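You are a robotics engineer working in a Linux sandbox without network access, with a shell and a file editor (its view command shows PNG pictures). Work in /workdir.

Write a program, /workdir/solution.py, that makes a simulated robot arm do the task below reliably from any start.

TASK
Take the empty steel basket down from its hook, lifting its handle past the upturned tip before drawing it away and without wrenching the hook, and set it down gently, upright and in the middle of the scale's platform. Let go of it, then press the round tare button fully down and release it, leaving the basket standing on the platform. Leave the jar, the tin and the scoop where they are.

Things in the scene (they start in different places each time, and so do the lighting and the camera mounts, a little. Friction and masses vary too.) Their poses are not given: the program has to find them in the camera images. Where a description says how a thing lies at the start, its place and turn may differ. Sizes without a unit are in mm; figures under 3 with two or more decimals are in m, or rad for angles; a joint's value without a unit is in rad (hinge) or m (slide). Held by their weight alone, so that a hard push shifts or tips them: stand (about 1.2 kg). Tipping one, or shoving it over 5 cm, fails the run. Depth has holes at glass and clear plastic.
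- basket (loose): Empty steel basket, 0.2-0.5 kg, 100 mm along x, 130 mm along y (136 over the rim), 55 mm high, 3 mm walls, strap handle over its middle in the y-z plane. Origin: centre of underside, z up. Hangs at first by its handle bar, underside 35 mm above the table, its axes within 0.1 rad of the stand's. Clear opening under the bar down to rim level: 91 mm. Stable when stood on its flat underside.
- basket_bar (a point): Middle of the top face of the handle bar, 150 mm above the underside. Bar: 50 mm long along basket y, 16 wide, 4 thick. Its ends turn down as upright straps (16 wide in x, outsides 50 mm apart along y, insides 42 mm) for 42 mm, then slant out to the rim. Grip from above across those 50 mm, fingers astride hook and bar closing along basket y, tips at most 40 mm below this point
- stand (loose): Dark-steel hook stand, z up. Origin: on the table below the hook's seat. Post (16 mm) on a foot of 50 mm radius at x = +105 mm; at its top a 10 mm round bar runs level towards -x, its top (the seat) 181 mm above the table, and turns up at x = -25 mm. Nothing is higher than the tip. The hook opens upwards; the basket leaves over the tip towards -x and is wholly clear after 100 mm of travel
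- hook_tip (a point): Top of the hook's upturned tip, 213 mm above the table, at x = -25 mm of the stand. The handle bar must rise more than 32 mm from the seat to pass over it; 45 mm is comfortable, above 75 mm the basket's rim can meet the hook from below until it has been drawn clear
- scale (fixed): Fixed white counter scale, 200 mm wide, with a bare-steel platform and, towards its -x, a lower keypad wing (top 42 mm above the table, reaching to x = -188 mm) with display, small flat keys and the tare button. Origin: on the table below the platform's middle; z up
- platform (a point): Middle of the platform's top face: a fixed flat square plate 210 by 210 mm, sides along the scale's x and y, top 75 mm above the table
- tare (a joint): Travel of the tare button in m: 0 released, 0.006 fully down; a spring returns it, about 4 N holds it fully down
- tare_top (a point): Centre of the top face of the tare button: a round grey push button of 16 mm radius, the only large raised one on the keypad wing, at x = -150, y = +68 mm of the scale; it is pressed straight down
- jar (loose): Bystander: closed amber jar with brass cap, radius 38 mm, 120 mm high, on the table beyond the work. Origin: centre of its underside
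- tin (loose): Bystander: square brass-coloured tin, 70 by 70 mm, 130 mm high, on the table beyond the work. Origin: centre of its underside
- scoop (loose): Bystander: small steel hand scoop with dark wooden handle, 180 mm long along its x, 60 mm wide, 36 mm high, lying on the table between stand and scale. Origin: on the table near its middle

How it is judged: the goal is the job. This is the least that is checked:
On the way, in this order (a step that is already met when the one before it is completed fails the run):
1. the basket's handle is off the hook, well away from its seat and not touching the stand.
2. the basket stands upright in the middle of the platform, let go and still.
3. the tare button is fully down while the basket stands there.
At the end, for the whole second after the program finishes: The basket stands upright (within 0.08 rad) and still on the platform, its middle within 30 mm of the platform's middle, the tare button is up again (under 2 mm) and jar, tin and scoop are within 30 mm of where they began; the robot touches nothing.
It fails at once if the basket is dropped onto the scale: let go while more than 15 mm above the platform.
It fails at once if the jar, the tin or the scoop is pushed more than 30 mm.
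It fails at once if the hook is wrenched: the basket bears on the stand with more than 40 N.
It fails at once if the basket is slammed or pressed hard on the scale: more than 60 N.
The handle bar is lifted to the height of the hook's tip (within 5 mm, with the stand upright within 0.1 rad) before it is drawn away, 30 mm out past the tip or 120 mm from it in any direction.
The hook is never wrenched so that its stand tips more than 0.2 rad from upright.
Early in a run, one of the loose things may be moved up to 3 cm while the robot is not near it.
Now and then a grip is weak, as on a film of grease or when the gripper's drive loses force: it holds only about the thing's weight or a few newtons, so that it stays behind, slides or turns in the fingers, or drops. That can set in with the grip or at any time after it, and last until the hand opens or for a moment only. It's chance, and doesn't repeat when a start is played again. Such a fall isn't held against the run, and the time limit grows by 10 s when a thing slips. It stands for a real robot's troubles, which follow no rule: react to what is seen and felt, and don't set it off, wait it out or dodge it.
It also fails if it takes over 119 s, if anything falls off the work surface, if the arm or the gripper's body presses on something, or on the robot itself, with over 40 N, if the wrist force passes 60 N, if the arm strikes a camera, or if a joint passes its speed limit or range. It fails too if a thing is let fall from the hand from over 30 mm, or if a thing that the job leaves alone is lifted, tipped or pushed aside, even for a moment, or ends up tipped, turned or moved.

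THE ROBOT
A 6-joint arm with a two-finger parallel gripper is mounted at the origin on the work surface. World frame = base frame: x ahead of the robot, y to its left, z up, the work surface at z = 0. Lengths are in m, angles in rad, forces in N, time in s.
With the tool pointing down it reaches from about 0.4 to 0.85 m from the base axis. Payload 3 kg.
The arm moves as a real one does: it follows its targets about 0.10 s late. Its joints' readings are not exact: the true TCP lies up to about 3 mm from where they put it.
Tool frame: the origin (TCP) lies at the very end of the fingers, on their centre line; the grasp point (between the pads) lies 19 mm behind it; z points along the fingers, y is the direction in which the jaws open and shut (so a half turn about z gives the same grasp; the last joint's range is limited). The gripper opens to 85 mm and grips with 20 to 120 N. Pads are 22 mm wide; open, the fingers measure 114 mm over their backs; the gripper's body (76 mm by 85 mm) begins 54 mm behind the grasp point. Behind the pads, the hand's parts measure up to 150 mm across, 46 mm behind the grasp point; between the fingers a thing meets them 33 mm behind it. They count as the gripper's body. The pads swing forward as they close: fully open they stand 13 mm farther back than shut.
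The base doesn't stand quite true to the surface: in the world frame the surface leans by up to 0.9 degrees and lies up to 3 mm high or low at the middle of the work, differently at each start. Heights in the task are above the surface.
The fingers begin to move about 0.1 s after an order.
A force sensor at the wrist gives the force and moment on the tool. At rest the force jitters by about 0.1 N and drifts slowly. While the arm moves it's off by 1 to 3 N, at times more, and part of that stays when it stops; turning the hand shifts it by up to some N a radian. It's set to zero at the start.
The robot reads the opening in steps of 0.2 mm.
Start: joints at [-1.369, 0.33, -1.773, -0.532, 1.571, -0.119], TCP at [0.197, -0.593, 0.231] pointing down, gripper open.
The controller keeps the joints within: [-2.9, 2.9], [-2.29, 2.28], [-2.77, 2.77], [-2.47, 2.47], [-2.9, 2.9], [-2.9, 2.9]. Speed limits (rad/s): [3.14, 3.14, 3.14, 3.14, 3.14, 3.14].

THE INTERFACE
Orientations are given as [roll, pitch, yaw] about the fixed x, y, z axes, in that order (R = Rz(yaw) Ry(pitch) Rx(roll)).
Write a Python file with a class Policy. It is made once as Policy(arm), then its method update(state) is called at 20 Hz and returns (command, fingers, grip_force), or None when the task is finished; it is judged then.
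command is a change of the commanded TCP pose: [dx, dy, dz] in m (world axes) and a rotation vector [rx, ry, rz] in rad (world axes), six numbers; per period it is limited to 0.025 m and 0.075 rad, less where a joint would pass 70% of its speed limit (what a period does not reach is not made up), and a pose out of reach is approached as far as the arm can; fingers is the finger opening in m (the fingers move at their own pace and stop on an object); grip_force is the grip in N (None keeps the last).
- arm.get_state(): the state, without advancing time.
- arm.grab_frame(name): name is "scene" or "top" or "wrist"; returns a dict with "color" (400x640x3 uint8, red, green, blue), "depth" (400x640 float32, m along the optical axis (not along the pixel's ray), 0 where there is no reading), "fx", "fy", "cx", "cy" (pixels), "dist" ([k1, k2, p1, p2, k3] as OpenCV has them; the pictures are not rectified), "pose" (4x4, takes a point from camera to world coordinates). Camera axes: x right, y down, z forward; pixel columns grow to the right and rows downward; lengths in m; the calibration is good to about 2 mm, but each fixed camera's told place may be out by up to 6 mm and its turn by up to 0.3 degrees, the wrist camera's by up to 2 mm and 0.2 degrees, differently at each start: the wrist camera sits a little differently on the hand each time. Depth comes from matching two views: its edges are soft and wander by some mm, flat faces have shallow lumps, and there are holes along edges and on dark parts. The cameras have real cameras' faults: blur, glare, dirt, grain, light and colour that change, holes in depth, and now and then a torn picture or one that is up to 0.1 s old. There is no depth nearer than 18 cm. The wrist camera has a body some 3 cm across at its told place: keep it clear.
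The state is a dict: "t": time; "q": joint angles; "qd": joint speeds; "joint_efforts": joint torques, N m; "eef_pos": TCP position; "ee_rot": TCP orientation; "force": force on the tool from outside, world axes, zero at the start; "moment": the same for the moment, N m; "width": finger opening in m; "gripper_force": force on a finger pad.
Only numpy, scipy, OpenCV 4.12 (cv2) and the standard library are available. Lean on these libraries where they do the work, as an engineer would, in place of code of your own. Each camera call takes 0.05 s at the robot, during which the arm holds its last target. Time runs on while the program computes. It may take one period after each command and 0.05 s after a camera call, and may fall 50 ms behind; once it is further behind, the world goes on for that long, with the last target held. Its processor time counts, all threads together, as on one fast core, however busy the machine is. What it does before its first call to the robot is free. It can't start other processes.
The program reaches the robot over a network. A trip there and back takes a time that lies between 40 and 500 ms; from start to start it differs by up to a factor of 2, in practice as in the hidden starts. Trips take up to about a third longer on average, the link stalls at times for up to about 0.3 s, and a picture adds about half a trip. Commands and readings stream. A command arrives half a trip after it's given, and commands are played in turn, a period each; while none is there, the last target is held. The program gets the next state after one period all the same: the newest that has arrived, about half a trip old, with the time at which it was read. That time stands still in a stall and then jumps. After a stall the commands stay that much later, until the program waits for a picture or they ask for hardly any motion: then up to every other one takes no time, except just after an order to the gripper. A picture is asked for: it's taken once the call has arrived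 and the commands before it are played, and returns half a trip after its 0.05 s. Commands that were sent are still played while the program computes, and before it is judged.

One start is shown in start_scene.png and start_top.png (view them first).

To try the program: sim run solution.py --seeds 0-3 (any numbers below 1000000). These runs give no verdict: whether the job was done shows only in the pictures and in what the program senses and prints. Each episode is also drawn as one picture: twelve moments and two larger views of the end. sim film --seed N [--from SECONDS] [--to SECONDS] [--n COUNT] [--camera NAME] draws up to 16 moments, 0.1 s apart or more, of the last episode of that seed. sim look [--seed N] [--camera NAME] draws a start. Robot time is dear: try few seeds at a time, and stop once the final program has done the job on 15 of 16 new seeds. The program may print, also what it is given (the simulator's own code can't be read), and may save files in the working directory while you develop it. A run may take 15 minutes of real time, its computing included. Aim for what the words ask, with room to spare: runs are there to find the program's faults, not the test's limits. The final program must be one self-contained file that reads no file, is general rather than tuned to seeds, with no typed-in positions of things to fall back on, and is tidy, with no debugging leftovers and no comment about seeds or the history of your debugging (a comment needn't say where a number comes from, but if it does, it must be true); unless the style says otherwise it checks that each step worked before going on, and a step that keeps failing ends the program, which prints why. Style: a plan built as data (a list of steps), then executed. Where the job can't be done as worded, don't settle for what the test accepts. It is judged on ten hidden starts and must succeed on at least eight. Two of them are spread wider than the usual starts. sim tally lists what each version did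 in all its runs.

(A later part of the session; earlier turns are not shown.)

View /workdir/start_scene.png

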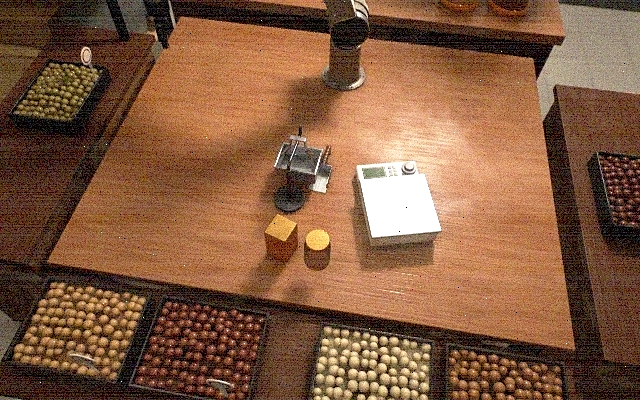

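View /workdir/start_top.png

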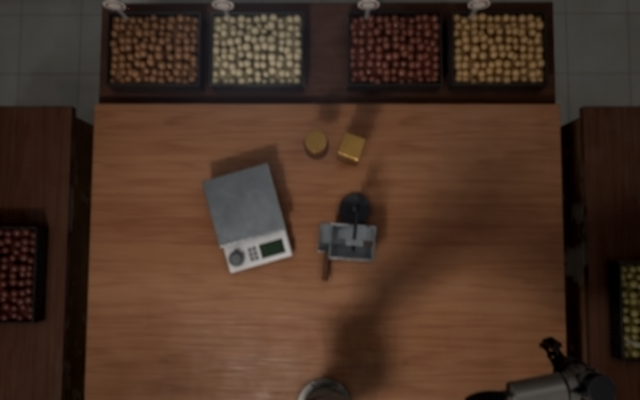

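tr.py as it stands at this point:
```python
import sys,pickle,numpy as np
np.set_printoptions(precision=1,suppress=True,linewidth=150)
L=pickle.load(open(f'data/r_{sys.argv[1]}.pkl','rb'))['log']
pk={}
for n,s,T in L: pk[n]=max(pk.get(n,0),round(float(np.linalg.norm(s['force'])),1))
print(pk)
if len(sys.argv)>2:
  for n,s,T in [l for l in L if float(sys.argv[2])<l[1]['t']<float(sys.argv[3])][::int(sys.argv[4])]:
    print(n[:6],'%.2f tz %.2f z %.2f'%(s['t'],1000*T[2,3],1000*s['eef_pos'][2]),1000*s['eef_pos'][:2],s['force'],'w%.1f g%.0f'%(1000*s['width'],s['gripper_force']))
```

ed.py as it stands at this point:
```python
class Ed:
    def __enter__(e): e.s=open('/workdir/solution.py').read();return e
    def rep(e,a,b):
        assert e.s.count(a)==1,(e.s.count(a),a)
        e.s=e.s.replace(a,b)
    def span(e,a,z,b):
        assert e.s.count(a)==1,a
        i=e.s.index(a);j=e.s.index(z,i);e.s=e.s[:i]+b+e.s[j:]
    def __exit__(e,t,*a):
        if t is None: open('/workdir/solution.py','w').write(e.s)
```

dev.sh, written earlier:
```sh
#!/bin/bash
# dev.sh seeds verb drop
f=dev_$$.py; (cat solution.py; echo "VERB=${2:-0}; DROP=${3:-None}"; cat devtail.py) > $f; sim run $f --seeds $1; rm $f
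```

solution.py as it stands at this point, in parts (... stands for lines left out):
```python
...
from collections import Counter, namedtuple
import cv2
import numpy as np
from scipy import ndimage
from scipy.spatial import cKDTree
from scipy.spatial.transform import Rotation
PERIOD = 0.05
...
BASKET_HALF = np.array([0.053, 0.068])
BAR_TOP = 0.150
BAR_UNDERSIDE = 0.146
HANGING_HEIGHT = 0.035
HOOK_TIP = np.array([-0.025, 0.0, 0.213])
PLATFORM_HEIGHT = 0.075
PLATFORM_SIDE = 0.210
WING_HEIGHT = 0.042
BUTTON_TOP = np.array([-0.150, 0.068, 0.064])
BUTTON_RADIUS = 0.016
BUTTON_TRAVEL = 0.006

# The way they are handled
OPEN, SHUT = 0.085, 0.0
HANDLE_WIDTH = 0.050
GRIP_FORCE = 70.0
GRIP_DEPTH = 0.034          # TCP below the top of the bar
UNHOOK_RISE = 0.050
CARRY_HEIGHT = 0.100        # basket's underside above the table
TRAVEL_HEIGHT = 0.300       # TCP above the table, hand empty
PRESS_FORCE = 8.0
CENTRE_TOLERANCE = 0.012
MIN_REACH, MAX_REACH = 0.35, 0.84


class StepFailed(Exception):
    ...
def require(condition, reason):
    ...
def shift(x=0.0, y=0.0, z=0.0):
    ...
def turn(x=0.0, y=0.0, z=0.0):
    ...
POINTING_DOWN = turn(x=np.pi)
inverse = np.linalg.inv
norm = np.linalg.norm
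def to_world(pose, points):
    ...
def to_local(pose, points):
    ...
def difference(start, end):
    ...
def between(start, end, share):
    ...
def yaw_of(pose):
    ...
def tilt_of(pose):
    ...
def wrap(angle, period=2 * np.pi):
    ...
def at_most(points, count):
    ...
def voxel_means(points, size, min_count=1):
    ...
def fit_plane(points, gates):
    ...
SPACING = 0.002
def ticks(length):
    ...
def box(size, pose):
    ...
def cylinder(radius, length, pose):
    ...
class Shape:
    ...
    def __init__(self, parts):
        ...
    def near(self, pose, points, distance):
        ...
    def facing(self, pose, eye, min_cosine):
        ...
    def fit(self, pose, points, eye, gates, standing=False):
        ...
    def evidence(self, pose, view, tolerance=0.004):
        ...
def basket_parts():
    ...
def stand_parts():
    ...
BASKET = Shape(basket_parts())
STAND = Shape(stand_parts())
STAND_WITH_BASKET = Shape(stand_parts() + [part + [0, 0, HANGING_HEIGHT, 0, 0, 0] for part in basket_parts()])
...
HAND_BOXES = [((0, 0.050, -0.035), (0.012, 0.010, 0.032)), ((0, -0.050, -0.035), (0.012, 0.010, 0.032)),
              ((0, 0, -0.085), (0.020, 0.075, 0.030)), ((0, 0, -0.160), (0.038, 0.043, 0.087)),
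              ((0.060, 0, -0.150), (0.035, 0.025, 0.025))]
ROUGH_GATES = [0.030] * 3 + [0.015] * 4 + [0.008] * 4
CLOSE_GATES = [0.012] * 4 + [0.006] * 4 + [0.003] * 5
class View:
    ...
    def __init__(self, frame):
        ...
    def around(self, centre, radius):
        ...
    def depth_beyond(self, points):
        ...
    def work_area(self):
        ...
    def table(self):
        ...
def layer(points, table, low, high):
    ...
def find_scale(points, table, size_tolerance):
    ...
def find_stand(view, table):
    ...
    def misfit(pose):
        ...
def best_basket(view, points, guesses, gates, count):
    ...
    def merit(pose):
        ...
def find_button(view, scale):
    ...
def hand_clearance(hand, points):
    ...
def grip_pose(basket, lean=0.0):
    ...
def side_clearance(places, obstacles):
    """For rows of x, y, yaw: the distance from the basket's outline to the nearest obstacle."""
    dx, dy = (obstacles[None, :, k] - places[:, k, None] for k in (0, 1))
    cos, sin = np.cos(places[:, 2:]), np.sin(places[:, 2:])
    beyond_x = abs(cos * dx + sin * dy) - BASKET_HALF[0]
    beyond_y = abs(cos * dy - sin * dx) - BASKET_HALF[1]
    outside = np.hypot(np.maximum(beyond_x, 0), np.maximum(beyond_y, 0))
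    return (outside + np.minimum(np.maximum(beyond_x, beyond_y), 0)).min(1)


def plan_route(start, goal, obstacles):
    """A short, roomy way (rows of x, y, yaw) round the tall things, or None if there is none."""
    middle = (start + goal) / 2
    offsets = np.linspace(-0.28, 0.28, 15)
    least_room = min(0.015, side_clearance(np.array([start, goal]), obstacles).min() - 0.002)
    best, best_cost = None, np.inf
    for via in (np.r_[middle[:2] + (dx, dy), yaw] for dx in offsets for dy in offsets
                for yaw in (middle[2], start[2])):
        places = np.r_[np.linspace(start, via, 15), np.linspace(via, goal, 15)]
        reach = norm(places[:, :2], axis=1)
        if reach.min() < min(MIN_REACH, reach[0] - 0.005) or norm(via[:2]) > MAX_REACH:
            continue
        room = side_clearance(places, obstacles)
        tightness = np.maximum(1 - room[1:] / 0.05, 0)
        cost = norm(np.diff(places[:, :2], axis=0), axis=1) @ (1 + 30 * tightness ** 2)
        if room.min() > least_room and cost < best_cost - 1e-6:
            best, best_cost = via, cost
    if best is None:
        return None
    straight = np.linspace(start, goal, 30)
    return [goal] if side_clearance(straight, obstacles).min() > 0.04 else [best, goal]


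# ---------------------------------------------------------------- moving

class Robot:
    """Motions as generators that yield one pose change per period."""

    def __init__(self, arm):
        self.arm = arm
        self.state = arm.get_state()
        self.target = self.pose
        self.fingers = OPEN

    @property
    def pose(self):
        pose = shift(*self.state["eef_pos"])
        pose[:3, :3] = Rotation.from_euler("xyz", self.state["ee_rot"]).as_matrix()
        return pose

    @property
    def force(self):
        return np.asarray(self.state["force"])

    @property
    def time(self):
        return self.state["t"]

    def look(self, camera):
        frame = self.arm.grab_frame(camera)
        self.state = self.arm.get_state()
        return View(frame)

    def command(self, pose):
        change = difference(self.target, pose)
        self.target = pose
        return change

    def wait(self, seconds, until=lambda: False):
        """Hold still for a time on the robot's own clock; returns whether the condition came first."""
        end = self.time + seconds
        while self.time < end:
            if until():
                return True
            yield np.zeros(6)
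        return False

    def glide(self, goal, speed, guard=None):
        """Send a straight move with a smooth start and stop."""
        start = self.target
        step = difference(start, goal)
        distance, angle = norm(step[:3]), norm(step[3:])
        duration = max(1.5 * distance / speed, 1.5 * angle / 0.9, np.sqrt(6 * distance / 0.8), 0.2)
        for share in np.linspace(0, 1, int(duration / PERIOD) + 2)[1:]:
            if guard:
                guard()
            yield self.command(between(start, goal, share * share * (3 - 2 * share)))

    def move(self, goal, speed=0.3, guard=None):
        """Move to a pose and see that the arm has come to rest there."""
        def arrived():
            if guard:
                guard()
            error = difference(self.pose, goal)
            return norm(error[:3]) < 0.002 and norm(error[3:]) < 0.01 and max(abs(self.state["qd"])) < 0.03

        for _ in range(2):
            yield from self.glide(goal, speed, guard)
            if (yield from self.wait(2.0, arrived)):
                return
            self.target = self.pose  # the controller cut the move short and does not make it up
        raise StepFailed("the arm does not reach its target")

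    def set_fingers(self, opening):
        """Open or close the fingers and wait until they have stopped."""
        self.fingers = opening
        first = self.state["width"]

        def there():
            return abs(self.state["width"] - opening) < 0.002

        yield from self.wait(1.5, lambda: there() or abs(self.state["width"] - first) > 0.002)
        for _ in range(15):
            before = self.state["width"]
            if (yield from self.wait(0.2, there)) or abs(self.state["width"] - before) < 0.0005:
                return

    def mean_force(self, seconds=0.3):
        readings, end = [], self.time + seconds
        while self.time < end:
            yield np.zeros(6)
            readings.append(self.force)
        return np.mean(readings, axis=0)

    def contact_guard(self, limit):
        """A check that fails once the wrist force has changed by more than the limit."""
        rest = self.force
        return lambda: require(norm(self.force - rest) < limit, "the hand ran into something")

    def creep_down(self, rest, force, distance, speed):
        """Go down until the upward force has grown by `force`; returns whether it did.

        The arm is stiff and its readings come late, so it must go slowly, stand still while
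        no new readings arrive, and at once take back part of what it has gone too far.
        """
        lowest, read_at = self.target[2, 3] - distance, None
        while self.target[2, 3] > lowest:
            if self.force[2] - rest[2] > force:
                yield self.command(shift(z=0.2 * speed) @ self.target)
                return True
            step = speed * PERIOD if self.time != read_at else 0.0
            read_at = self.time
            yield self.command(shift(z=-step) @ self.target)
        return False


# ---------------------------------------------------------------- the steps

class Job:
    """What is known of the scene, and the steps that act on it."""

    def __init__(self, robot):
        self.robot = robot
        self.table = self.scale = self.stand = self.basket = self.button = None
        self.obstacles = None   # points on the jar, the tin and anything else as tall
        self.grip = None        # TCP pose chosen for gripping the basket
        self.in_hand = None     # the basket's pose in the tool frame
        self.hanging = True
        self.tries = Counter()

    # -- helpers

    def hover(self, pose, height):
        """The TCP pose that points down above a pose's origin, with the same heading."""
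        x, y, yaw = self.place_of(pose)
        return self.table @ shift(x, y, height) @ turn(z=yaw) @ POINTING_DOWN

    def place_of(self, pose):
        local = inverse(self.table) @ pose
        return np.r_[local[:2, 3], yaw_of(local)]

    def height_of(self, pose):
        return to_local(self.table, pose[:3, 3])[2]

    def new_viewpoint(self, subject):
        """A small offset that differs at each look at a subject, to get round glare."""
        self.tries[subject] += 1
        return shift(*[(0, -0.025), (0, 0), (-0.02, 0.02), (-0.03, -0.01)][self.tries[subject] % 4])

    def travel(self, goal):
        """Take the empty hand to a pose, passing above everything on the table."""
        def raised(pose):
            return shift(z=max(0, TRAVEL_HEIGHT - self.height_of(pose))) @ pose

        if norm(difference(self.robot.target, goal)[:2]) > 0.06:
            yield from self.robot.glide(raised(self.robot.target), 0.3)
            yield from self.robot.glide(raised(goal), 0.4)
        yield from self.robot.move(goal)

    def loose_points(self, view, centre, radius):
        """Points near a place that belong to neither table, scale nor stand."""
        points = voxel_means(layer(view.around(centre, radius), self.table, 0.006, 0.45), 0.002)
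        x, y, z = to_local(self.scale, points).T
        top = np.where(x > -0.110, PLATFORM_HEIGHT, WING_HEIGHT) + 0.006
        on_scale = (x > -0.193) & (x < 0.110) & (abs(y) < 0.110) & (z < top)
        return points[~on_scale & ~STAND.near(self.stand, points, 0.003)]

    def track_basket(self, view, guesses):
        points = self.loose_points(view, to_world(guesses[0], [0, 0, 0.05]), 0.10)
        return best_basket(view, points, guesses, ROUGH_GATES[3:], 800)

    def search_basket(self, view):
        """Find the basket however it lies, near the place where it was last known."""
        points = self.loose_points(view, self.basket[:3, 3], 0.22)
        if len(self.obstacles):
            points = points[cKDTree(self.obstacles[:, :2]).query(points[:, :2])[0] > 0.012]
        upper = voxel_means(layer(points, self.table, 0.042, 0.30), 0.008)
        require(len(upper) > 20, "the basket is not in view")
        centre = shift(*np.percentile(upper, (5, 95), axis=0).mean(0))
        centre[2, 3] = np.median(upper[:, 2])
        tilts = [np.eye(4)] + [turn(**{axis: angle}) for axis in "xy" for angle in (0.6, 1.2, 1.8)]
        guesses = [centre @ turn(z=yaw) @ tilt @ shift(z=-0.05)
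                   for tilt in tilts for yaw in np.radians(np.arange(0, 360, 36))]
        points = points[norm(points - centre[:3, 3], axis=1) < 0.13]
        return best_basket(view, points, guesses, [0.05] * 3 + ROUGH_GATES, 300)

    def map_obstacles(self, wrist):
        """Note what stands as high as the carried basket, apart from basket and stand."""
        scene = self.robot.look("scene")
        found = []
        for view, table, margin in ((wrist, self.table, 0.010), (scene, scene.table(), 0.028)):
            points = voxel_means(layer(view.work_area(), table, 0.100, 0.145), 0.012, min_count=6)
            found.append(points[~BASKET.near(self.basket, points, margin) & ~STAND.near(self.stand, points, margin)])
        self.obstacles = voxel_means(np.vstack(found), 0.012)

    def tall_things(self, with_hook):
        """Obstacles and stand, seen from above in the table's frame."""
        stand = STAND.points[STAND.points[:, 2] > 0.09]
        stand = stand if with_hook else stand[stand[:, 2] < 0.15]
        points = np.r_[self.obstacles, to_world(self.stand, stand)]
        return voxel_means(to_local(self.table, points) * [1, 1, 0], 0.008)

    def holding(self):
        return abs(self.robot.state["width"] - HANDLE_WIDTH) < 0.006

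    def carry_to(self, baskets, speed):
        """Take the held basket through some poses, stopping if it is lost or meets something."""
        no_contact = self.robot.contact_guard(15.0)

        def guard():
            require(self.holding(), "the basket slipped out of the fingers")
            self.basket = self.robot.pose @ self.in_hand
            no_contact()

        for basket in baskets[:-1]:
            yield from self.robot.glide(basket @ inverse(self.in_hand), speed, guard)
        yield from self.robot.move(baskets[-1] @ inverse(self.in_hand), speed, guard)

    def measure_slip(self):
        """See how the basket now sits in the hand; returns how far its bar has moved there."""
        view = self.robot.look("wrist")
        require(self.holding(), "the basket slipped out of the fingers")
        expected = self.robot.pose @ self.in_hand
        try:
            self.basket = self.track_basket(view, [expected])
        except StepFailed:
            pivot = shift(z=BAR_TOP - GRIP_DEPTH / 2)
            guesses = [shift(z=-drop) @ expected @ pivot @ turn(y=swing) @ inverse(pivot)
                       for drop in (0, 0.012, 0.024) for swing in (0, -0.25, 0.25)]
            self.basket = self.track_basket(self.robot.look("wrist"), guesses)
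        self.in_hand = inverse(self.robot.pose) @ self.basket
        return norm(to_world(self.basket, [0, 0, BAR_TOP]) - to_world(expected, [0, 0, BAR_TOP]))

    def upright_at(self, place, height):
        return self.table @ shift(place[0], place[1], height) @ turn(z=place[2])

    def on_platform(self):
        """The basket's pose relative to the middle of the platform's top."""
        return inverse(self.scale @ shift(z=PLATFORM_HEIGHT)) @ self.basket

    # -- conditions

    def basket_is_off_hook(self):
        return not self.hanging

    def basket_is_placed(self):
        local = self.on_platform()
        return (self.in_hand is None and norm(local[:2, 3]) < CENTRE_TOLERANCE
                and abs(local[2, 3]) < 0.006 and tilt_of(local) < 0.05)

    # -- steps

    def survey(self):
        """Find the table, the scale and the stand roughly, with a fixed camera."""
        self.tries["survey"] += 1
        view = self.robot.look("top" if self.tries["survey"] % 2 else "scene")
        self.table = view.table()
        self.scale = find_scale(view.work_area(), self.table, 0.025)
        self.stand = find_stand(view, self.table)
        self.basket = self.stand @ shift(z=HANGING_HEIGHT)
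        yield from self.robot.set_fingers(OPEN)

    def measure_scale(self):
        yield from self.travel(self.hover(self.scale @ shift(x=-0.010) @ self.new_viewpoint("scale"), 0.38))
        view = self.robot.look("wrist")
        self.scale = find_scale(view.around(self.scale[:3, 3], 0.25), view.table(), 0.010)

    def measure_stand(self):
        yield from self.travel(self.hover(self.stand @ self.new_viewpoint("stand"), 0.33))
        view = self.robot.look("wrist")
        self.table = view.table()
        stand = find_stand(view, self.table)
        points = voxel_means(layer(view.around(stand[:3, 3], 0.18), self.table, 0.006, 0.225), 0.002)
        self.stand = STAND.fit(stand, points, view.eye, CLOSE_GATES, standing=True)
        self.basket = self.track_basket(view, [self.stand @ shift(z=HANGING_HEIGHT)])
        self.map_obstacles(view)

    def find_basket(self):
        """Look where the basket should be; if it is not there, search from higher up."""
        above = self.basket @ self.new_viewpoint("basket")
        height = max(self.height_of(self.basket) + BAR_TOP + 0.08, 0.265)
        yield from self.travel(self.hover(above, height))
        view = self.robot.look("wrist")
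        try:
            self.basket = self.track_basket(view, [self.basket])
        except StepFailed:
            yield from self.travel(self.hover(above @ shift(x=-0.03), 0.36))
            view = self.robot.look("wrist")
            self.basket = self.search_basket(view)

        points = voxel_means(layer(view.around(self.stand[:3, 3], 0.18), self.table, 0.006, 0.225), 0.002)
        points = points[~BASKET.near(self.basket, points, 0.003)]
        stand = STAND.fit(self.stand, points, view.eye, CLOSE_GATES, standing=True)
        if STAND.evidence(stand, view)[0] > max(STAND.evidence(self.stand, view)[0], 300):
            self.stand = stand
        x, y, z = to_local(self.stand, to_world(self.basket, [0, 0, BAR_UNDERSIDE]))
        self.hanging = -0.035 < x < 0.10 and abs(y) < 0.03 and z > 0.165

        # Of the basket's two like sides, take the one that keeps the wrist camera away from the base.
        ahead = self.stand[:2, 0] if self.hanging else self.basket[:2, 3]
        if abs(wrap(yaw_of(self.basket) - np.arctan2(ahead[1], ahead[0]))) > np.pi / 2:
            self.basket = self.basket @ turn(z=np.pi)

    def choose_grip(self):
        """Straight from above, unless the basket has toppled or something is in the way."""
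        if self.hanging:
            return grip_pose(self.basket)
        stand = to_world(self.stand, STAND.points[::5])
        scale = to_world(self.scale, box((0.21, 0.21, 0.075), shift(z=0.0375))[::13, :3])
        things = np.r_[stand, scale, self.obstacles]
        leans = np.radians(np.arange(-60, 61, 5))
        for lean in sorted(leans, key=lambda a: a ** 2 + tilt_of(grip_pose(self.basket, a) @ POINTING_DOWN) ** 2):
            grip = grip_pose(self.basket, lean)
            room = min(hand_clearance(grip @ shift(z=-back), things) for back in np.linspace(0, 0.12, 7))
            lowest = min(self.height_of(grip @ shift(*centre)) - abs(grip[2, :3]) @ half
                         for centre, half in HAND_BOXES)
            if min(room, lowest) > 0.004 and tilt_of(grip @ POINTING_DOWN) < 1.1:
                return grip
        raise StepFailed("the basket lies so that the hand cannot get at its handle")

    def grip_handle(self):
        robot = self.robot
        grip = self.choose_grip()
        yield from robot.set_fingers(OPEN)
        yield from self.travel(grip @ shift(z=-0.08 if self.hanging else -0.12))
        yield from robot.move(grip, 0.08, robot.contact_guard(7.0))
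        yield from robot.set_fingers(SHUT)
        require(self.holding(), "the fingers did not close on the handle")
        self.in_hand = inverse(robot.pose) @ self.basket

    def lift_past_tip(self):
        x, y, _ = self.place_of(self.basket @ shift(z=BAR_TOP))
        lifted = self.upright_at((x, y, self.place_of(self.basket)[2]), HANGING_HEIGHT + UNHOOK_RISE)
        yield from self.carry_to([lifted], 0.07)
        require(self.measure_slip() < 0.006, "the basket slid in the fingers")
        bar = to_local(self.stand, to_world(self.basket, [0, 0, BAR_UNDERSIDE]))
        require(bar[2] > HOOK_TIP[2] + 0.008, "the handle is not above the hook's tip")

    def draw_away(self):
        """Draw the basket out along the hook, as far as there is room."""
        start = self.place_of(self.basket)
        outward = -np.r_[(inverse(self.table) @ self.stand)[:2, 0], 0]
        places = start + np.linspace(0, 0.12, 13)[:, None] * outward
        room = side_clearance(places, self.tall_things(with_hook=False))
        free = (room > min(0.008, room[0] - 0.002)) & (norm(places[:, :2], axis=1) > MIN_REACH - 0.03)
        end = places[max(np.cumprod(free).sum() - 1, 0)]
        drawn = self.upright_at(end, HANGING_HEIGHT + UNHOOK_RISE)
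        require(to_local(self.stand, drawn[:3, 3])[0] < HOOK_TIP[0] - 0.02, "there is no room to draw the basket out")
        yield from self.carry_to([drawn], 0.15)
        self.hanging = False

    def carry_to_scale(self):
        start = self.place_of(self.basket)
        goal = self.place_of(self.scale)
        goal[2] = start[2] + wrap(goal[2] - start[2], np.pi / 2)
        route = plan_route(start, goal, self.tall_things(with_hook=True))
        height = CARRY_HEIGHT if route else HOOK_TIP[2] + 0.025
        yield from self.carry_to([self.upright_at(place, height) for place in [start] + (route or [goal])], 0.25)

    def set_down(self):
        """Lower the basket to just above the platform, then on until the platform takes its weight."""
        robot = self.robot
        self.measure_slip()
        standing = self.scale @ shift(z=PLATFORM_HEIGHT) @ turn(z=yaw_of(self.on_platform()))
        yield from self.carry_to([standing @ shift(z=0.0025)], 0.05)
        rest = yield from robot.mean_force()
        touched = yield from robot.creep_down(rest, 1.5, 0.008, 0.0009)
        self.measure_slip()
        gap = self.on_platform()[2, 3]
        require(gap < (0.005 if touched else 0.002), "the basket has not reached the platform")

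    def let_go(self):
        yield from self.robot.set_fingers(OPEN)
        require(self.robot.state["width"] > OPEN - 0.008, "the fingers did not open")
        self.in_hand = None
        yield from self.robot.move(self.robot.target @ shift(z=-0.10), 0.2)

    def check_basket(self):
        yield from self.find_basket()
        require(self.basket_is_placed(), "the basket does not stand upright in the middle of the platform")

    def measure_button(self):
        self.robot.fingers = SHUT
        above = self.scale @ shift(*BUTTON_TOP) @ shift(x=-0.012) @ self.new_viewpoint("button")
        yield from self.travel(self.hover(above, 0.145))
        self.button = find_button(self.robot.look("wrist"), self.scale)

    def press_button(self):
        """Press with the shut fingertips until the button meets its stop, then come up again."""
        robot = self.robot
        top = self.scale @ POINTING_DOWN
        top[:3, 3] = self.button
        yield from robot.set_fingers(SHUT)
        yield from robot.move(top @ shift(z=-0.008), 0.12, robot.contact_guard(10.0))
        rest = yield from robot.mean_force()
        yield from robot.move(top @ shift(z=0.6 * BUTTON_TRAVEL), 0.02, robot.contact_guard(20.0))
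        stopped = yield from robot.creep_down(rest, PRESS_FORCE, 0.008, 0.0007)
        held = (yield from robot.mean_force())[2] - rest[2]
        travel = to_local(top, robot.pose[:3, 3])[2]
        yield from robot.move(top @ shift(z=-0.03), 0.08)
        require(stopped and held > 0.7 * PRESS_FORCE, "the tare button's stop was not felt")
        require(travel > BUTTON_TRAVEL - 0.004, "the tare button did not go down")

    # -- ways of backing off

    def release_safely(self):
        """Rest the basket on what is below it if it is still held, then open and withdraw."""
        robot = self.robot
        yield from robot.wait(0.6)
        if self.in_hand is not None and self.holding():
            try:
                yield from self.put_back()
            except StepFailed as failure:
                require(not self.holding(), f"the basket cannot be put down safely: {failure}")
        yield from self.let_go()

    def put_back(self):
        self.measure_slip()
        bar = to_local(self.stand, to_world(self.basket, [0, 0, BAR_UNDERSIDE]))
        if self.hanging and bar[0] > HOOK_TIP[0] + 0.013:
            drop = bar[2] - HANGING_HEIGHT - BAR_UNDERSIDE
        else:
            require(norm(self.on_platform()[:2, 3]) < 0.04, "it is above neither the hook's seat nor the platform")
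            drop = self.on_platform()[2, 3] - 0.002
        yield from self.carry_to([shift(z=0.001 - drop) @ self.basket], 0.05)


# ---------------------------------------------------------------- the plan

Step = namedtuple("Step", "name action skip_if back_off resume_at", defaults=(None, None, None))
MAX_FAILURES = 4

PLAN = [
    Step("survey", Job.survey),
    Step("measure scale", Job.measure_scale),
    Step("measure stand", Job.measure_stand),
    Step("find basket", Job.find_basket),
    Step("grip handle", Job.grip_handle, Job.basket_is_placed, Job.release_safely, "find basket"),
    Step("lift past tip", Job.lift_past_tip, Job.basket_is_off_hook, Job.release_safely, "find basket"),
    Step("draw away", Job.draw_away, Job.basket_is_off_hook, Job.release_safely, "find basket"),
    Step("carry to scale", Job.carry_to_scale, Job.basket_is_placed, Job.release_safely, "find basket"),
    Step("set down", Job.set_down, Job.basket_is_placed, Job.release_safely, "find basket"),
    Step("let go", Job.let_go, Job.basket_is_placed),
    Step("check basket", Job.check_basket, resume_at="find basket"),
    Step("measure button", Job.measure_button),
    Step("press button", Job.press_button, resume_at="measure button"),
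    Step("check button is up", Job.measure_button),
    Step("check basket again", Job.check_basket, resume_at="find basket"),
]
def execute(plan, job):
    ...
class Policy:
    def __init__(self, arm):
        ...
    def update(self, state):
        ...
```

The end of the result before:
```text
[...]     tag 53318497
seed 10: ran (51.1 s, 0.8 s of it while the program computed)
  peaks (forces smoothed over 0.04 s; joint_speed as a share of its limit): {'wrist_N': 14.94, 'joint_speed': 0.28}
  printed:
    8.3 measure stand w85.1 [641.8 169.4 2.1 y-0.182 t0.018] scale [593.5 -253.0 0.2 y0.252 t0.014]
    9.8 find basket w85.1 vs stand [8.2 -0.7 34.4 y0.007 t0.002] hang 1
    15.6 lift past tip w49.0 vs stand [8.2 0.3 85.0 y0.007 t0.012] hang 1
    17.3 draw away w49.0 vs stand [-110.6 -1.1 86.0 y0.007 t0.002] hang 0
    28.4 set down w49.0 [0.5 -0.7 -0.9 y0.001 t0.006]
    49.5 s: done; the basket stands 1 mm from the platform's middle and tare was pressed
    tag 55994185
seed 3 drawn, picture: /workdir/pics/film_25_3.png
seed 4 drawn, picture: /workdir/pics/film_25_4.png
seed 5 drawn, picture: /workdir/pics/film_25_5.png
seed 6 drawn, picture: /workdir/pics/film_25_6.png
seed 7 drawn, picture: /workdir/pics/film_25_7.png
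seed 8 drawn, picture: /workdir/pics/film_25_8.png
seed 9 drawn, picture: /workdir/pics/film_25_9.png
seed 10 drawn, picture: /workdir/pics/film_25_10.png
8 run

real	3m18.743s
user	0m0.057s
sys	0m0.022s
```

```bash
cd /workdir; python3 tr.py 53318497 14.5 22 3; for t in 50494995 52231169 51707078 56148423 54496009 55994185; do python3 tr.py $t; done; ./dev.sh 11 0 "('draw away',10)";  ./dev.sh 5 0 "('draw away',20)"; ./dev.sh 12 0 "('carry to scale',28)"; ./dev.sh 13 0 "('carry to scale',36)"
```

```text
{'measure scale': 2.8, 'measure stand': 3.4, 'find basket': 1.8, 'grip handle': 4.8, 'lift past tip': 5.3, 'draw away': 5.9, 'carry to scale': 6.2, 'set down': 5.1, 'let go': 3.2, 'check basket': 1.9, 'measure button': 1.9, 'press button': 15.2, 'check button is up': 1.8, 'check basket again': 2.4}
grip h 14.53 tz 150.85 z 151.42 [620.5 -83.2] [-0.2  0.1 -0.3] w67.0 g0
grip h 14.67 tz 150.85 z 151.51 [620.6 -83.2] [ 1.2 -1.9  4.3] w49.0 g75
grip h 14.86 tz 150.85 z 151.45 [620.5 -83.1] [-0.5 -0.1  3.6] w49.0 g75
grip h 15.01 tz 150.85 z 151.37 [620.5 -83.1] [ 0.5  0.2 -0.2] w49.8 g9
grip h 15.13 tz 150.85 z 151.42 [620.5 -83.2] [ 0.4  0.1 -0.3] w49.8 g9
lift p 15.28 tz 151.15 z 151.41 [620.5 -83.1] [ 0.6  0.3 -0.2] w49.8 g9
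lift p 15.47 tz 155.28 z 151.38 [620.5 -83.2] [ 0.6  0.1 -0.2] w49.8 g9
lift p 15.57 tz 163.01 z 151.42 [620.5 -83.2] [ 0.7  0.2 -0.3] w49.8 g9
lift p 15.77 tz 172.80 z 151.40 [620.5 -83.1] [ 0.6  0.1 -0.3] w49.8 g9
lift p 15.91 tz 183.11 z 150.99 [619.6 -82.9] [ 0.7 -1.  -0.2] w49.8 g9
lift p 16.02 tz 192.38 z 154.34 [617.6 -82.4] [-0.7 -0.2 -1.7] w49.8 g8
lift p 16.17 tz 199.08 z 166.09 [619.3 -82.8] [-0.4  1.7 -1.1] w49.8 g5
lift p 16.37 tz 201.66 z 181.44 [620.1 -83.1] [-0.   0.4 -4.1] w48.0 g79
lift p 16.50 tz 201.66 z 190.60 [620.6 -83.2] [-0.4  0.2 -4.4] w48.0 g79
lift p 16.67 tz 201.66 z 198.88 [620.8 -83.3] [-0.3  0.1 -4.3] w48.0 g79
lift p 16.81 tz 201.66 z 201.97 [620.9 -83.3] [-0.4  0.1 -4.2] w48.0 g79
lift p 17.55 tz 201.66 z 202.20 [620.9 -83.3] [-0.4  0.1 -4.3] w48.0 g79
lift p 17.70 tz 201.66 z 202.19 [620.9 -83.3] [-0.3  0.1 -4.4] w48.0 g79
lift p 17.86 tz 201.66 z 202.15 [620.9 -83.3] [-0.5 -0.  -4.3] w48.0 g79
lift p 18.60 tz 200.74 z 202.20 [620.9 -83.3] [-0.4  0.2 -4.4] w48.0 g79
lift p 18.75 tz 196.51 z 202.20 [620.9 -83.3] [-0.3  0.2 -4.4] w48.0 g79
lift p 18.92 tz 190.07 z 202.18 [620.9 -83.3] [-0.4  0.1 -4.5] w48.0 g79
lift p 19.06 tz 182.73 z 202.18 [620.9 -83.5] [-0.3 -0.2 -4.3] w48.0 g79
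lift p 19.19 tz 175.84 z 203.59 [622.8 -84. ] [-0.7 -0.  -3.5] w48.0 g79
lift p 19.36 tz 170.73 z 194.32 [622.3 -83.9] [-0.2  0.4 -4.1] w48.0 g79
lift p 19.51 tz 168.73 z 184.80 [621.6 -83.7] [ 0.1  0.4 -4.4] w48.0 g79
lift p 19.63 tz 168.73 z 178.11 [621.3 -83.6] [-0.9  0.4 -4.4] w48.0 g79
lift p 19.81 tz 168.73 z 172.36 [621.1 -83.6] [-0.2  0.5 -4.2] w48.0 g79
lift p 19.96 tz 168.73 z 169.64 [621.1 -83.6] [-0.8  0.2 -4.7] w48.0 g79
lift p 20.11 tz 168.73 z 169.35 [621.1 -83.6] [-0.5  0.3 -4.5] w48.0 g79
lift p 20.26 tz 168.73 z 169.33 [621.1 -83.6] [-0.4  0.2 -4.6] w48.0 g79
lift p 20.41 tz 168.73 z 169.29 [621.  -83.6] [-0.3  0.5 -3.8] w49.4 g26
lift p 20.56 tz 168.73 z 169.35 [621.1 -83.6] [-0.5  0.2 -0.3] w70.6 g0
lift p 20.71 tz 172.16 z 169.33 [621.1 -83.4] [-0.3  0.4 -0.2] w84.9 g0
lift p 20.85 tz 187.59 z 169.32 [621.1 -83.3] [-0.3  0.3 -0.2] w85.1 g0
lift p 20.99 tz 210.43 z 169.33 [621.1 -83.3] [-0.2  0.1 -0.2] w85.1 g0
lift p 21.15 tz 235.12 z 169.33 [621.1 -83.3] [-0.3  0.3 -0.3] w85.1 g0
lift p 21.32 tz 256.11 z 174.71 [618.7 -82.7] [-0.5 -0.1 -1.9] w85.1 g0
lift p 21.47 tz 267.84 z 196.06 [619.7 -82.9] [-1.2  0.8 -0.3] w85.1 g0
lift p 21.62 tz 268.73 z 220.45 [620.1 -83.1] [-1.   0.7 -0.9] w85.1 g0
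lift p 21.77 tz 268.73 z 243.60 [620.4 -83.1] [-0.5  0.3 -0.2] w85.1 g0
lift p 21.91 tz 268.73 z 259.42 [620.6 -83.2] [-0.3  0.5  0.1] w85.1 g0
{'measure scale': 2.2, 'measure stand': 1.9, 'find basket': 1.4, 'grip handle': 2.8, 'lift past tip': 6.3, 'draw away': 5.4, 'carry to scale': 6.5, 'set down': 5.5, 'let go': 3.0, 'check basket': 1.2, 'measure button': 2.1, 'press button': 18.3, 'check button is up': 0.9, 'check basket again': 2.1}
{'measure scale': 2.0, 'measure stand': 2.2, 'find basket': 1.7, 'grip handle': 5.9, 'lift past tip': 8.5, 'draw away': 4.0, 'carry to scale': 4.9, 'set down': 4.0, 'let go': 1.8, 'check basket': 1.9, 'measure button': 1.9, 'press button': 17.3, 'check button is up': 2.0, 'check basket again': 1.9}
{'measure scale': 6.9, 'measure stand': 4.1, 'find basket': 1.7, 'grip handle': 6.2, 'lift past tip': 7.7, 'draw away': 4.6, 'carry to scale': 5.1, 'set down': 4.3, 'let go': 6.3, 'check basket': 1.6, 'measure button': 1.9, 'press button': 14.8, 'check button is up': 2.2, 'check basket again': 1.7}
{'measure scale': 2.6, 'measure stand': 2.5, 'find basket': 1.7, 'grip handle': 3.5, 'lift past tip': 5.2, 'draw away': 4.9, 'carry to scale': 5.2, 'set down': 4.6, 'let go': 3.2, 'check basket': 1.6, 'measure button': 2.6, 'press button': 15.8, 'check button is up': 1.6, 'check basket again': 3.7}
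{'measure scale': 6.1, 'measure stand': 3.2, 'find basket': 2.9, 'grip handle': 5.9, 'lift past tip': 8.0, 'draw away': 3.8, 'carry to scale': 3.8, 'set down': 3.2, 'let go': 3.9, 'check basket': 2.6, 'measure button': 2.4, 'press button': 16.7, 'check button is up': 2.2, 'check basket again': 2.5}
{'measure scale': 1.7, 'measure stand': 2.1, 'find basket': 1.7, 'grip handle': 5.4, 'lift past tip': 9.3, 'draw away': 4.6, 'carry to scale': 4.8, 'set down': 4.5, 'let go': 7.4, 'check basket': 1.3, 'measure button': 1.7, 'press button': 14.8, 'check button is up': 2.0, 'check basket again': 3.0}
seed 11: ran (33.92 s, 0.73 s of it while the program computed)
  peaks (forces smoothed over 0.04 s; joint_speed as a share of its limit): {'wrist_N': 5.48, 'joint_speed': 0.33}
  printed:
    8.5 measure stand w85.1 [566.9 199.2 -3.2 y-0.771 t0.001] scale [570.8 -192.5 -1.3 y-0.244 t0.008]
    10.4 find basket w85.1 vs stand [4.4 -0.4 34.3 y0.029 t0.003] hang 1
    16.9 s: 'lift past tip' failed: the basket slid in the fingers
    23.5 find basket w85.1 vs stand [4.4 -0.2 34.2 y0.031 t0.003] hang 1
    30.1 lift past tip w49.0 vs stand [4.4 -1.0 85.0 y0.029 t0.002] hang 1
    TEST: hand opened
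    31.1 s: 'draw away' failed: the basket slipped out of the fingers
    Giving up: the fingers did not open
    tag 50278067
seed 11 drawn, picture: /workdir/pics/film_26_11.png
1 run
seed 5: ran (69.35 s, 1.93 s of it while the program computed)
  peaks (forces smoothed over 0.04 s; joint_speed as a share of its limit): {'wrist_N': 12.42, 'joint_speed': 0.29}
  printed:
    10.1 measure stand w85.1 [663.3 -135.0 -3.4 y-0.385 t0.018] scale [609.9 258.6 1.6 y-0.307 t0.019]
    12.1 find basket w85.1 vs stand [8.6 -0.4 34.7 y-0.006 t0.004] hang 1
    18.7 lift past tip w49.0 vs stand [7.4 0.3 85.2 y-0.008 t0.001] hang 1
    TEST: hand opened
    20.4 s: 'draw away' failed: the basket slipped out of the fingers
    27.0 find basket w85.1 vs stand [-94.6 -41.7 15.2 y0.122 t0.234] hang 0
    45.8 set down w49.0 [0.7 -0.3 -0.6 y-0.008 t0.007]
    67.7 s: done; the basket stands 0 mm from the platform's middle and tare was pressed
    tag 51707078
seed 5 drawn, picture: /workdir/pics/film_27_5.png
1 run
seed 12: ran (25.39 s, 0.48 s of it while the program computed)
  peaks (forces smoothed over 0.04 s; joint_speed as a share of its limit): {'wrist_N': 9.17, 'joint_speed': 0.31}
  printed:
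    10.3 measure stand w85.1 [654.9 -223.4 3.7 y0.063 t0.012] scale [575.7 271.5 -0.5 y-0.256 t0.007]
    12.2 find basket w85.1 vs stand [6.6 -0.1 35.0 y-0.064 t0.002] hang 1
    18.7 lift past tip w49.0 vs stand [5.7 -0.5 85.3 y-0.060 t0.004] hang 1
    20.6 draw away w49.0 vs stand [-114.0 -0.9 85.9 y-0.060 t0.001] hang 0
    TEST: hand opened
    22.6 s: 'carry to scale' failed: the basket slipped out of the fingers
    Giving up: the fingers did not open
    tag 50762058
seed 12 drawn, picture: /workdir/pics/film_28_12.png
1 run
seed 13: ran (26.07 s, 0.49 s of it while the program computed)
  peaks (forces smoothed over 0.04 s; joint_speed as a share of its limit): {'wrist_N': 6.24, 'joint_speed': 0.29}
  printed:
    10.1 measure stand w85.1 [590.3 -72.5 0.4 y-0.310 t0.010] scale [612.3 261.4 1.4 y-0.331 t0.013]
    12.1 find basket w85.1 vs stand [8.2 -0.0 35.0 y-0.069 t0.002] hang 1
    18.8 lift past tip w49.0 vs stand [7.6 -0.4 85.1 y-0.072 t0.003] hang 1
    20.6 draw away w49.0 vs stand [-111.7 -1.5 85.9 y-0.073 t0.001] hang 0
    TEST: hand opened
    23.2 s: 'carry to scale' failed: the basket slipped out of the fingers
    Giving up: the fingers did not open
    tag 55557443
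seed 13 drawn, picture: /workdir/pics/film_29_13.png
1 run
```

```bash
cd /workdir; python3 - <<'E'
from ed import Ed
with Ed() as e:
    e.span("    def set_fingers(","    def mean_force",'''    def open_fingers(self):
        self.fingers = OPEN
        opened = yield from self.wait(3.0, lambda: self.state["width"] > OPEN - 0.003)
        require(opened, "the fingers did not open")

    def close_fingers(self):
        """Close the fingers until they are shut or press firmly on something."""
        self.fingers = SHUT
        yield from self.wait(2.0, lambda: self.state["width"] < 0.002 or self.grips_firmly())

    def grips_firmly(self):
        return self.state["gripper_force"] > 0.5 * GRIP_FORCE

''')
    e.s=e.s.replace("set_fingers(OPEN)","open_fingers()").replace("set_fingers(SHUT)","close_fingers()")
    e.rep('''        require(self.robot.state["width"] > OPEN - 0.008, "the fingers did not open")\n''',"")
    e.rep('''        require(self.holding(), "the fingers did not close on the handle")
''','''        yield from robot.wait(0.15)
        require(self.holding(), "the fingers did not close on the handle")
        require(robot.grips_firmly(), "the grip is weak")
''')
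    e.rep("CARRY_HEIGHT = 0.100        # basket's underside above the table","CARRY_HEIGHT = 0.116        # of the underside: clears the platform even if the handle slides to the fingertips")
    e.rep("UNHOOK_RISE = 0.050\n","DRAW_HEIGHT = 0.085         # of the underside: handle above the hook's tip, rim below the hook\n")
    e.rep("contact_guard(15.0)","contact_guard(20.0)")
    e.span("    def lift_past_tip","    def set_down",'''    def lift(self):
        """Lift the basket and hold it upright; near the hook, only to where it can be drawn out."""
        place = self.place_of(self.basket @ shift(z=BAR_TOP / 2))
        if self.basket_is_clear_of_hook():
            lifted = self.upright_at(place, CARRY_HEIGHT)
        else:
            lifted = self.upright_at(place + (0 if self.hanging else 0.03) * self.way_out(), DRAW_HEIGHT)
        rise = to_world(lifted, [0, 0, BAR_TOP])[2] - to_world(self.basket, [0, 0, BAR_TOP])[2]
        straight_up = [] if self.hanging else [shift(z=0.7 * rise) @ self.basket]
        yield from self.carry_to(straight_up + [lifted], 0.07 if self.hanging else 0.15)
        slip = self.measure_slip()
        if self.hanging:
            require(slip < 0.006, "the basket slid in the fingers")
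            require(self.robot.grips_firmly(), "the grip is weak")
            require(self.bar_at_hook()[2] > HOOK_TIP[2] + 0.008, "the handle is not above the hook's tip")

    def draw_away(self):
        """Draw the basket out along the hook, as far as there is room."""
        places = self.place_of(self.basket) + np.linspace(0, 0.12, 13)[:, None] * self.way_out()
        room = side_clearance(places, self.seen_from_above(self.obstacles))
        free = (room > min(0.008, room[0] - 0.002)) & (norm(places[:, :2], axis=1) > MIN_REACH - 0.03)
        drawn = self.upright_at(places[max(np.cumprod(free).sum() - 1, 0)], DRAW_HEIGHT)
        require(to_local(self.stand, drawn[:3, 3])[0] < HOOK_TIP[0] - 0.02, "there is no room to draw the basket out")
        yield from self.carry_to([drawn], 0.15)
        self.hanging = False

    def carry_to_scale(self):
        """Carry the basket low, round the tall things; over them only if there is no way round."""
        start, goal = self.place_of(self.basket), self.place_of(self.scale)
        goal[2] = start[2] + wrap(goal[2] - start[2], np.pi / 2)
        route = plan_route(start, goal, np.r_[self.seen_from_above(self.obstacles), self.hook_outline()])
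        height = CARRY_HEIGHT if route else HOOK_TIP[2] + 0.04
        poses = []
        if not self.basket_is_clear_of_hook():
            require(route, "there is no way out from under the hook")
            leg = np.linspace(start, route[0], 30)
            start = next((place for place, room in zip(leg, side_clearance(leg, self.hook_outline()))
                          if room > 0.010), leg[-1])
            poses.append(self.upright_at(start, DRAW_HEIGHT))
        poses += [self.upright_at(place, height) for place in [start] + (route or [goal])]
        yield from self.carry_to(poses, 0.25)

''')
    e.span("    def tall_things","    def holding",'''    def seen_from_above(self, points):
        return voxel_means(to_local(self.table, points) * [1, 1, 0], 0.008)

    def hook_outline(self):
        return self.seen_from_above(to_world(self.stand, STAND.points[STAND.points[:, 2] > DRAW_HEIGHT]))

    def way_out(self):
        """The direction in which the basket leaves the hook, as a change of place."""
        return -np.r_[(inverse(self.table) @ self.stand)[:2, 0], 0]

    def bar_at_hook(self):
        """The middle of the handle bar's underside, in the stand's frame."""
        return to_local(self.stand, to_world(self.basket, [0, 0, BAR_UNDERSIDE]))

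''')
    e.rep("x, y, z = to_local(self.stand, to_world(self.basket, [0, 0, BAR_UNDERSIDE]))","x, y, z = self.bar_at_hook()")
    e.rep("bar = to_local(self.stand, to_world(self.basket, [0, 0, BAR_UNDERSIDE]))","bar = self.bar_at_hook()")
    e.rep("np.maximum(beyond_x, beyond_y), 0)).min(1)","np.maximum(beyond_x, beyond_y), 0)).min(1, initial=1.0)")
    e.rep('''    def basket_is_off_hook(self):
        return not self.hanging
''','''    def basket_is_clear_of_hook(self):
        place = self.place_of(self.basket @ shift(z=BAR_TOP / 2))
        return side_clearance(place[None], self.hook_outline())[0] > 0.010
''')
    e.rep('Step("lift past tip", Job.lift_past_tip, Job.basket_is_off_hook','Step("lift", Job.lift, Job.basket_is_placed')
    e.rep("Job.basket_is_off_hook","Job.basket_is_clear_of_hook")
    e.rep('''    def place_of(self, pose):
''','''    def place_of(self, pose):
        """A pose's place on the table: x, y and yaw."""
''')
E
sed -i "s/'lift past tip'/'lift'/g" devtail.py
./dev.sh 11 0 "('draw away',10)" > o1 & ./dev.sh 12 0 "('carry to scale',28)" >o2 & ./dev.sh 13 0 "('carry to scale',38)" > o3 & ./dev.sh 14 0 "('draw away',6)" > o4; wait; cat o1 o2 o3 o4
```

```text
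seed 11: ran (74.2 s, 2.12 s of it while the program computed)
  peaks (forces smoothed over 0.04 s; joint_speed as a share of its limit): {'wrist_N': 16.33, 'joint_speed': 0.49}
  printed:
    8.5 measure stand w85.1 [566.9 199.2 -3.2 y-0.770 t0.001] scale [570.8 -192.6 -1.3 y-0.245 t0.008]
    10.5 find basket w85.1 vs stand [3.8 -0.3 34.4 y0.035 t0.002] hang 1
    16.9 lift w49.0 vs stand [3.6 -0.5 84.8 y0.033 t0.001] hang 1
    TEST: hand opened
    18.0 s: 'draw away' failed: the basket slipped out of the fingers
    25.1 find basket w85.1 vs stand [-55.4 18.1 -1.0 y-0.098 t0.003] hang 0
    34.0 lift w48.8 vs stand [-83.5 16.8 84.6 y-0.099 t0.006] hang 0
    35.8 draw away w48.8 vs stand [-203.1 16.6 85.6 y-0.099 t0.001] hang 0
    48.8 set down w48.8 [0.2 -0.3 -0.8 y-0.001 t0.002]
    72.6 s: done; the basket stands 1 mm from the platform's middle and tare was pressed
    tag 50278067
seed 11 drawn, picture: /workdir/pics/film_32_11.png
1 run
seed 12: ran (87.87 s, 2.17 s of it while the program computed)
  peaks (forces smoothed over 0.04 s; joint_speed as a share of its limit): {'wrist_N': 15.76, 'joint_speed': 0.31}
  printed:
    10.4 measure stand w85.1 [654.9 -223.5 3.7 y0.067 t0.012] scale [575.9 271.6 -0.6 y-0.260 t0.007]
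    12.3 find basket w85.1 vs stand [6.5 -0.7 35.0 y-0.063 t0.000] hang 1
    18.8 lift w49.0 vs stand [6.3 -0.5 85.3 y-0.063 t0.001] hang 1
    20.6 draw away w49.0 vs stand [-113.6 -1.2 86.0 y-0.063 t0.002] hang 0
    TEST: hand opened
    22.6 s: 'carry to scale' failed: the basket slipped out of the fingers
    29.9 find basket w85.1 vs stand [-127.7 32.8 0.3 y-0.083 t0.001] hang 0
    38.0 s: 'lift' failed: the basket slipped out of the fingers
    43.1 find basket w85.1 vs stand [-129.2 36.1 0.5 y-0.078 t0.002] hang 0
    50.9 lift w49.0 vs stand [-129.0 36.8 116.6 y-0.084 t0.001] hang 0
    61.5 set down w49.0 [-0.0 -0.2 0.2 y0.004 t0.004]
    86.2 s: done; the basket stands 1 mm from the platform's middle and tare was pressed
    tag 50762058
seed 12 drawn, picture: /workdir/pics/film_33_12.png
1 run
seed 13: ran (76.6 s, 2.05 s of it while the program computed)
  peaks (forces smoothed over 0.04 s; joint_speed as a share of its limit): {'wrist_N': 20.43, 'joint_speed': 0.31}
  printed:
    10.2 measure stand w85.1 [590.6 -72.7 0.4 y-0.311 t0.010] scale [612.4 261.6 1.4 y-0.331 t0.013]
    12.2 find basket w85.1 vs stand [8.3 -0.2 35.0 y-0.070 t0.002] hang 1
    18.8 lift w49.0 vs stand [7.8 -0.6 85.1 y-0.071 t0.004] hang 1
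    20.7 draw away w49.0 vs stand [-111.6 -1.6 85.9 y-0.072 t0.001] hang 0
    TEST: hand opened
    23.4 s: 'carry to scale' failed: the basket slipped out of the fingers
    31.0 find basket w85.1 vs stand [-110.4 173.0 38.8 y0.064 t0.652] hang 0
    41.8 lift w49.0 vs stand [-105.6 127.1 118.7 y0.068 t0.020] hang 0
    50.8 set down w49.0 [0.2 0.2 0.4 y-0.001 t0.004]
    74.9 s: done; the basket stands 0 mm from the platform's middle and tare was pressed
    tag 55557443
seed 13 drawn, picture: /workdir/pics/film_31_13.png
1 run
seed 14: ran (81.97 s, 2.01 s of it while the program computed)
  peaks (forces smoothed over 0.04 s; joint_speed as a share of its limit): {'wrist_N': 17.58, 'joint_speed': 0.29}
  printed:
    9.8 measure stand w85.1 [521.0 -342.5 1.4 y0.446 t0.013] scale [609.8 224.7 -1.2 y0.165 t0.006]
    11.6 find basket w85.1 vs stand [3.3 -0.3 34.8 y0.031 t0.002] hang 1
    16.6 s: 'lift' failed: the basket slipped out of the fingers
    21.2 find basket w85.1 vs stand [2.9 -0.7 34.9 y0.033 t0.028] hang 1
    27.4 lift w49.0 vs stand [0.9 0.9 85.2 y0.031 t0.002] hang 1
    TEST: hand opened
    28.2 s: 'draw away' failed: the basket slipped out of the fingers
    34.6 find basket w85.1 vs stand [38.6 -0.2 35.1 y-0.047 t0.067] hang 1
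    42.9 lift w49.0 vs stand [37.7 -5.5 84.6 y-0.051 t0.005] hang 1
    44.5 draw away w49.0 vs stand [-82.0 -5.8 85.6 y-0.052 t0.002] hang 0
    57.6 set down w49.0 [0.3 -0.5 -0.1 y0.001 t0.009]
    80.4 s: done; the basket stands 1 mm from the platform's middle and tare was pressed
    tag 52519790
seed 14 drawn, picture: /workdir/pics/film_30_14.png
1 run
```

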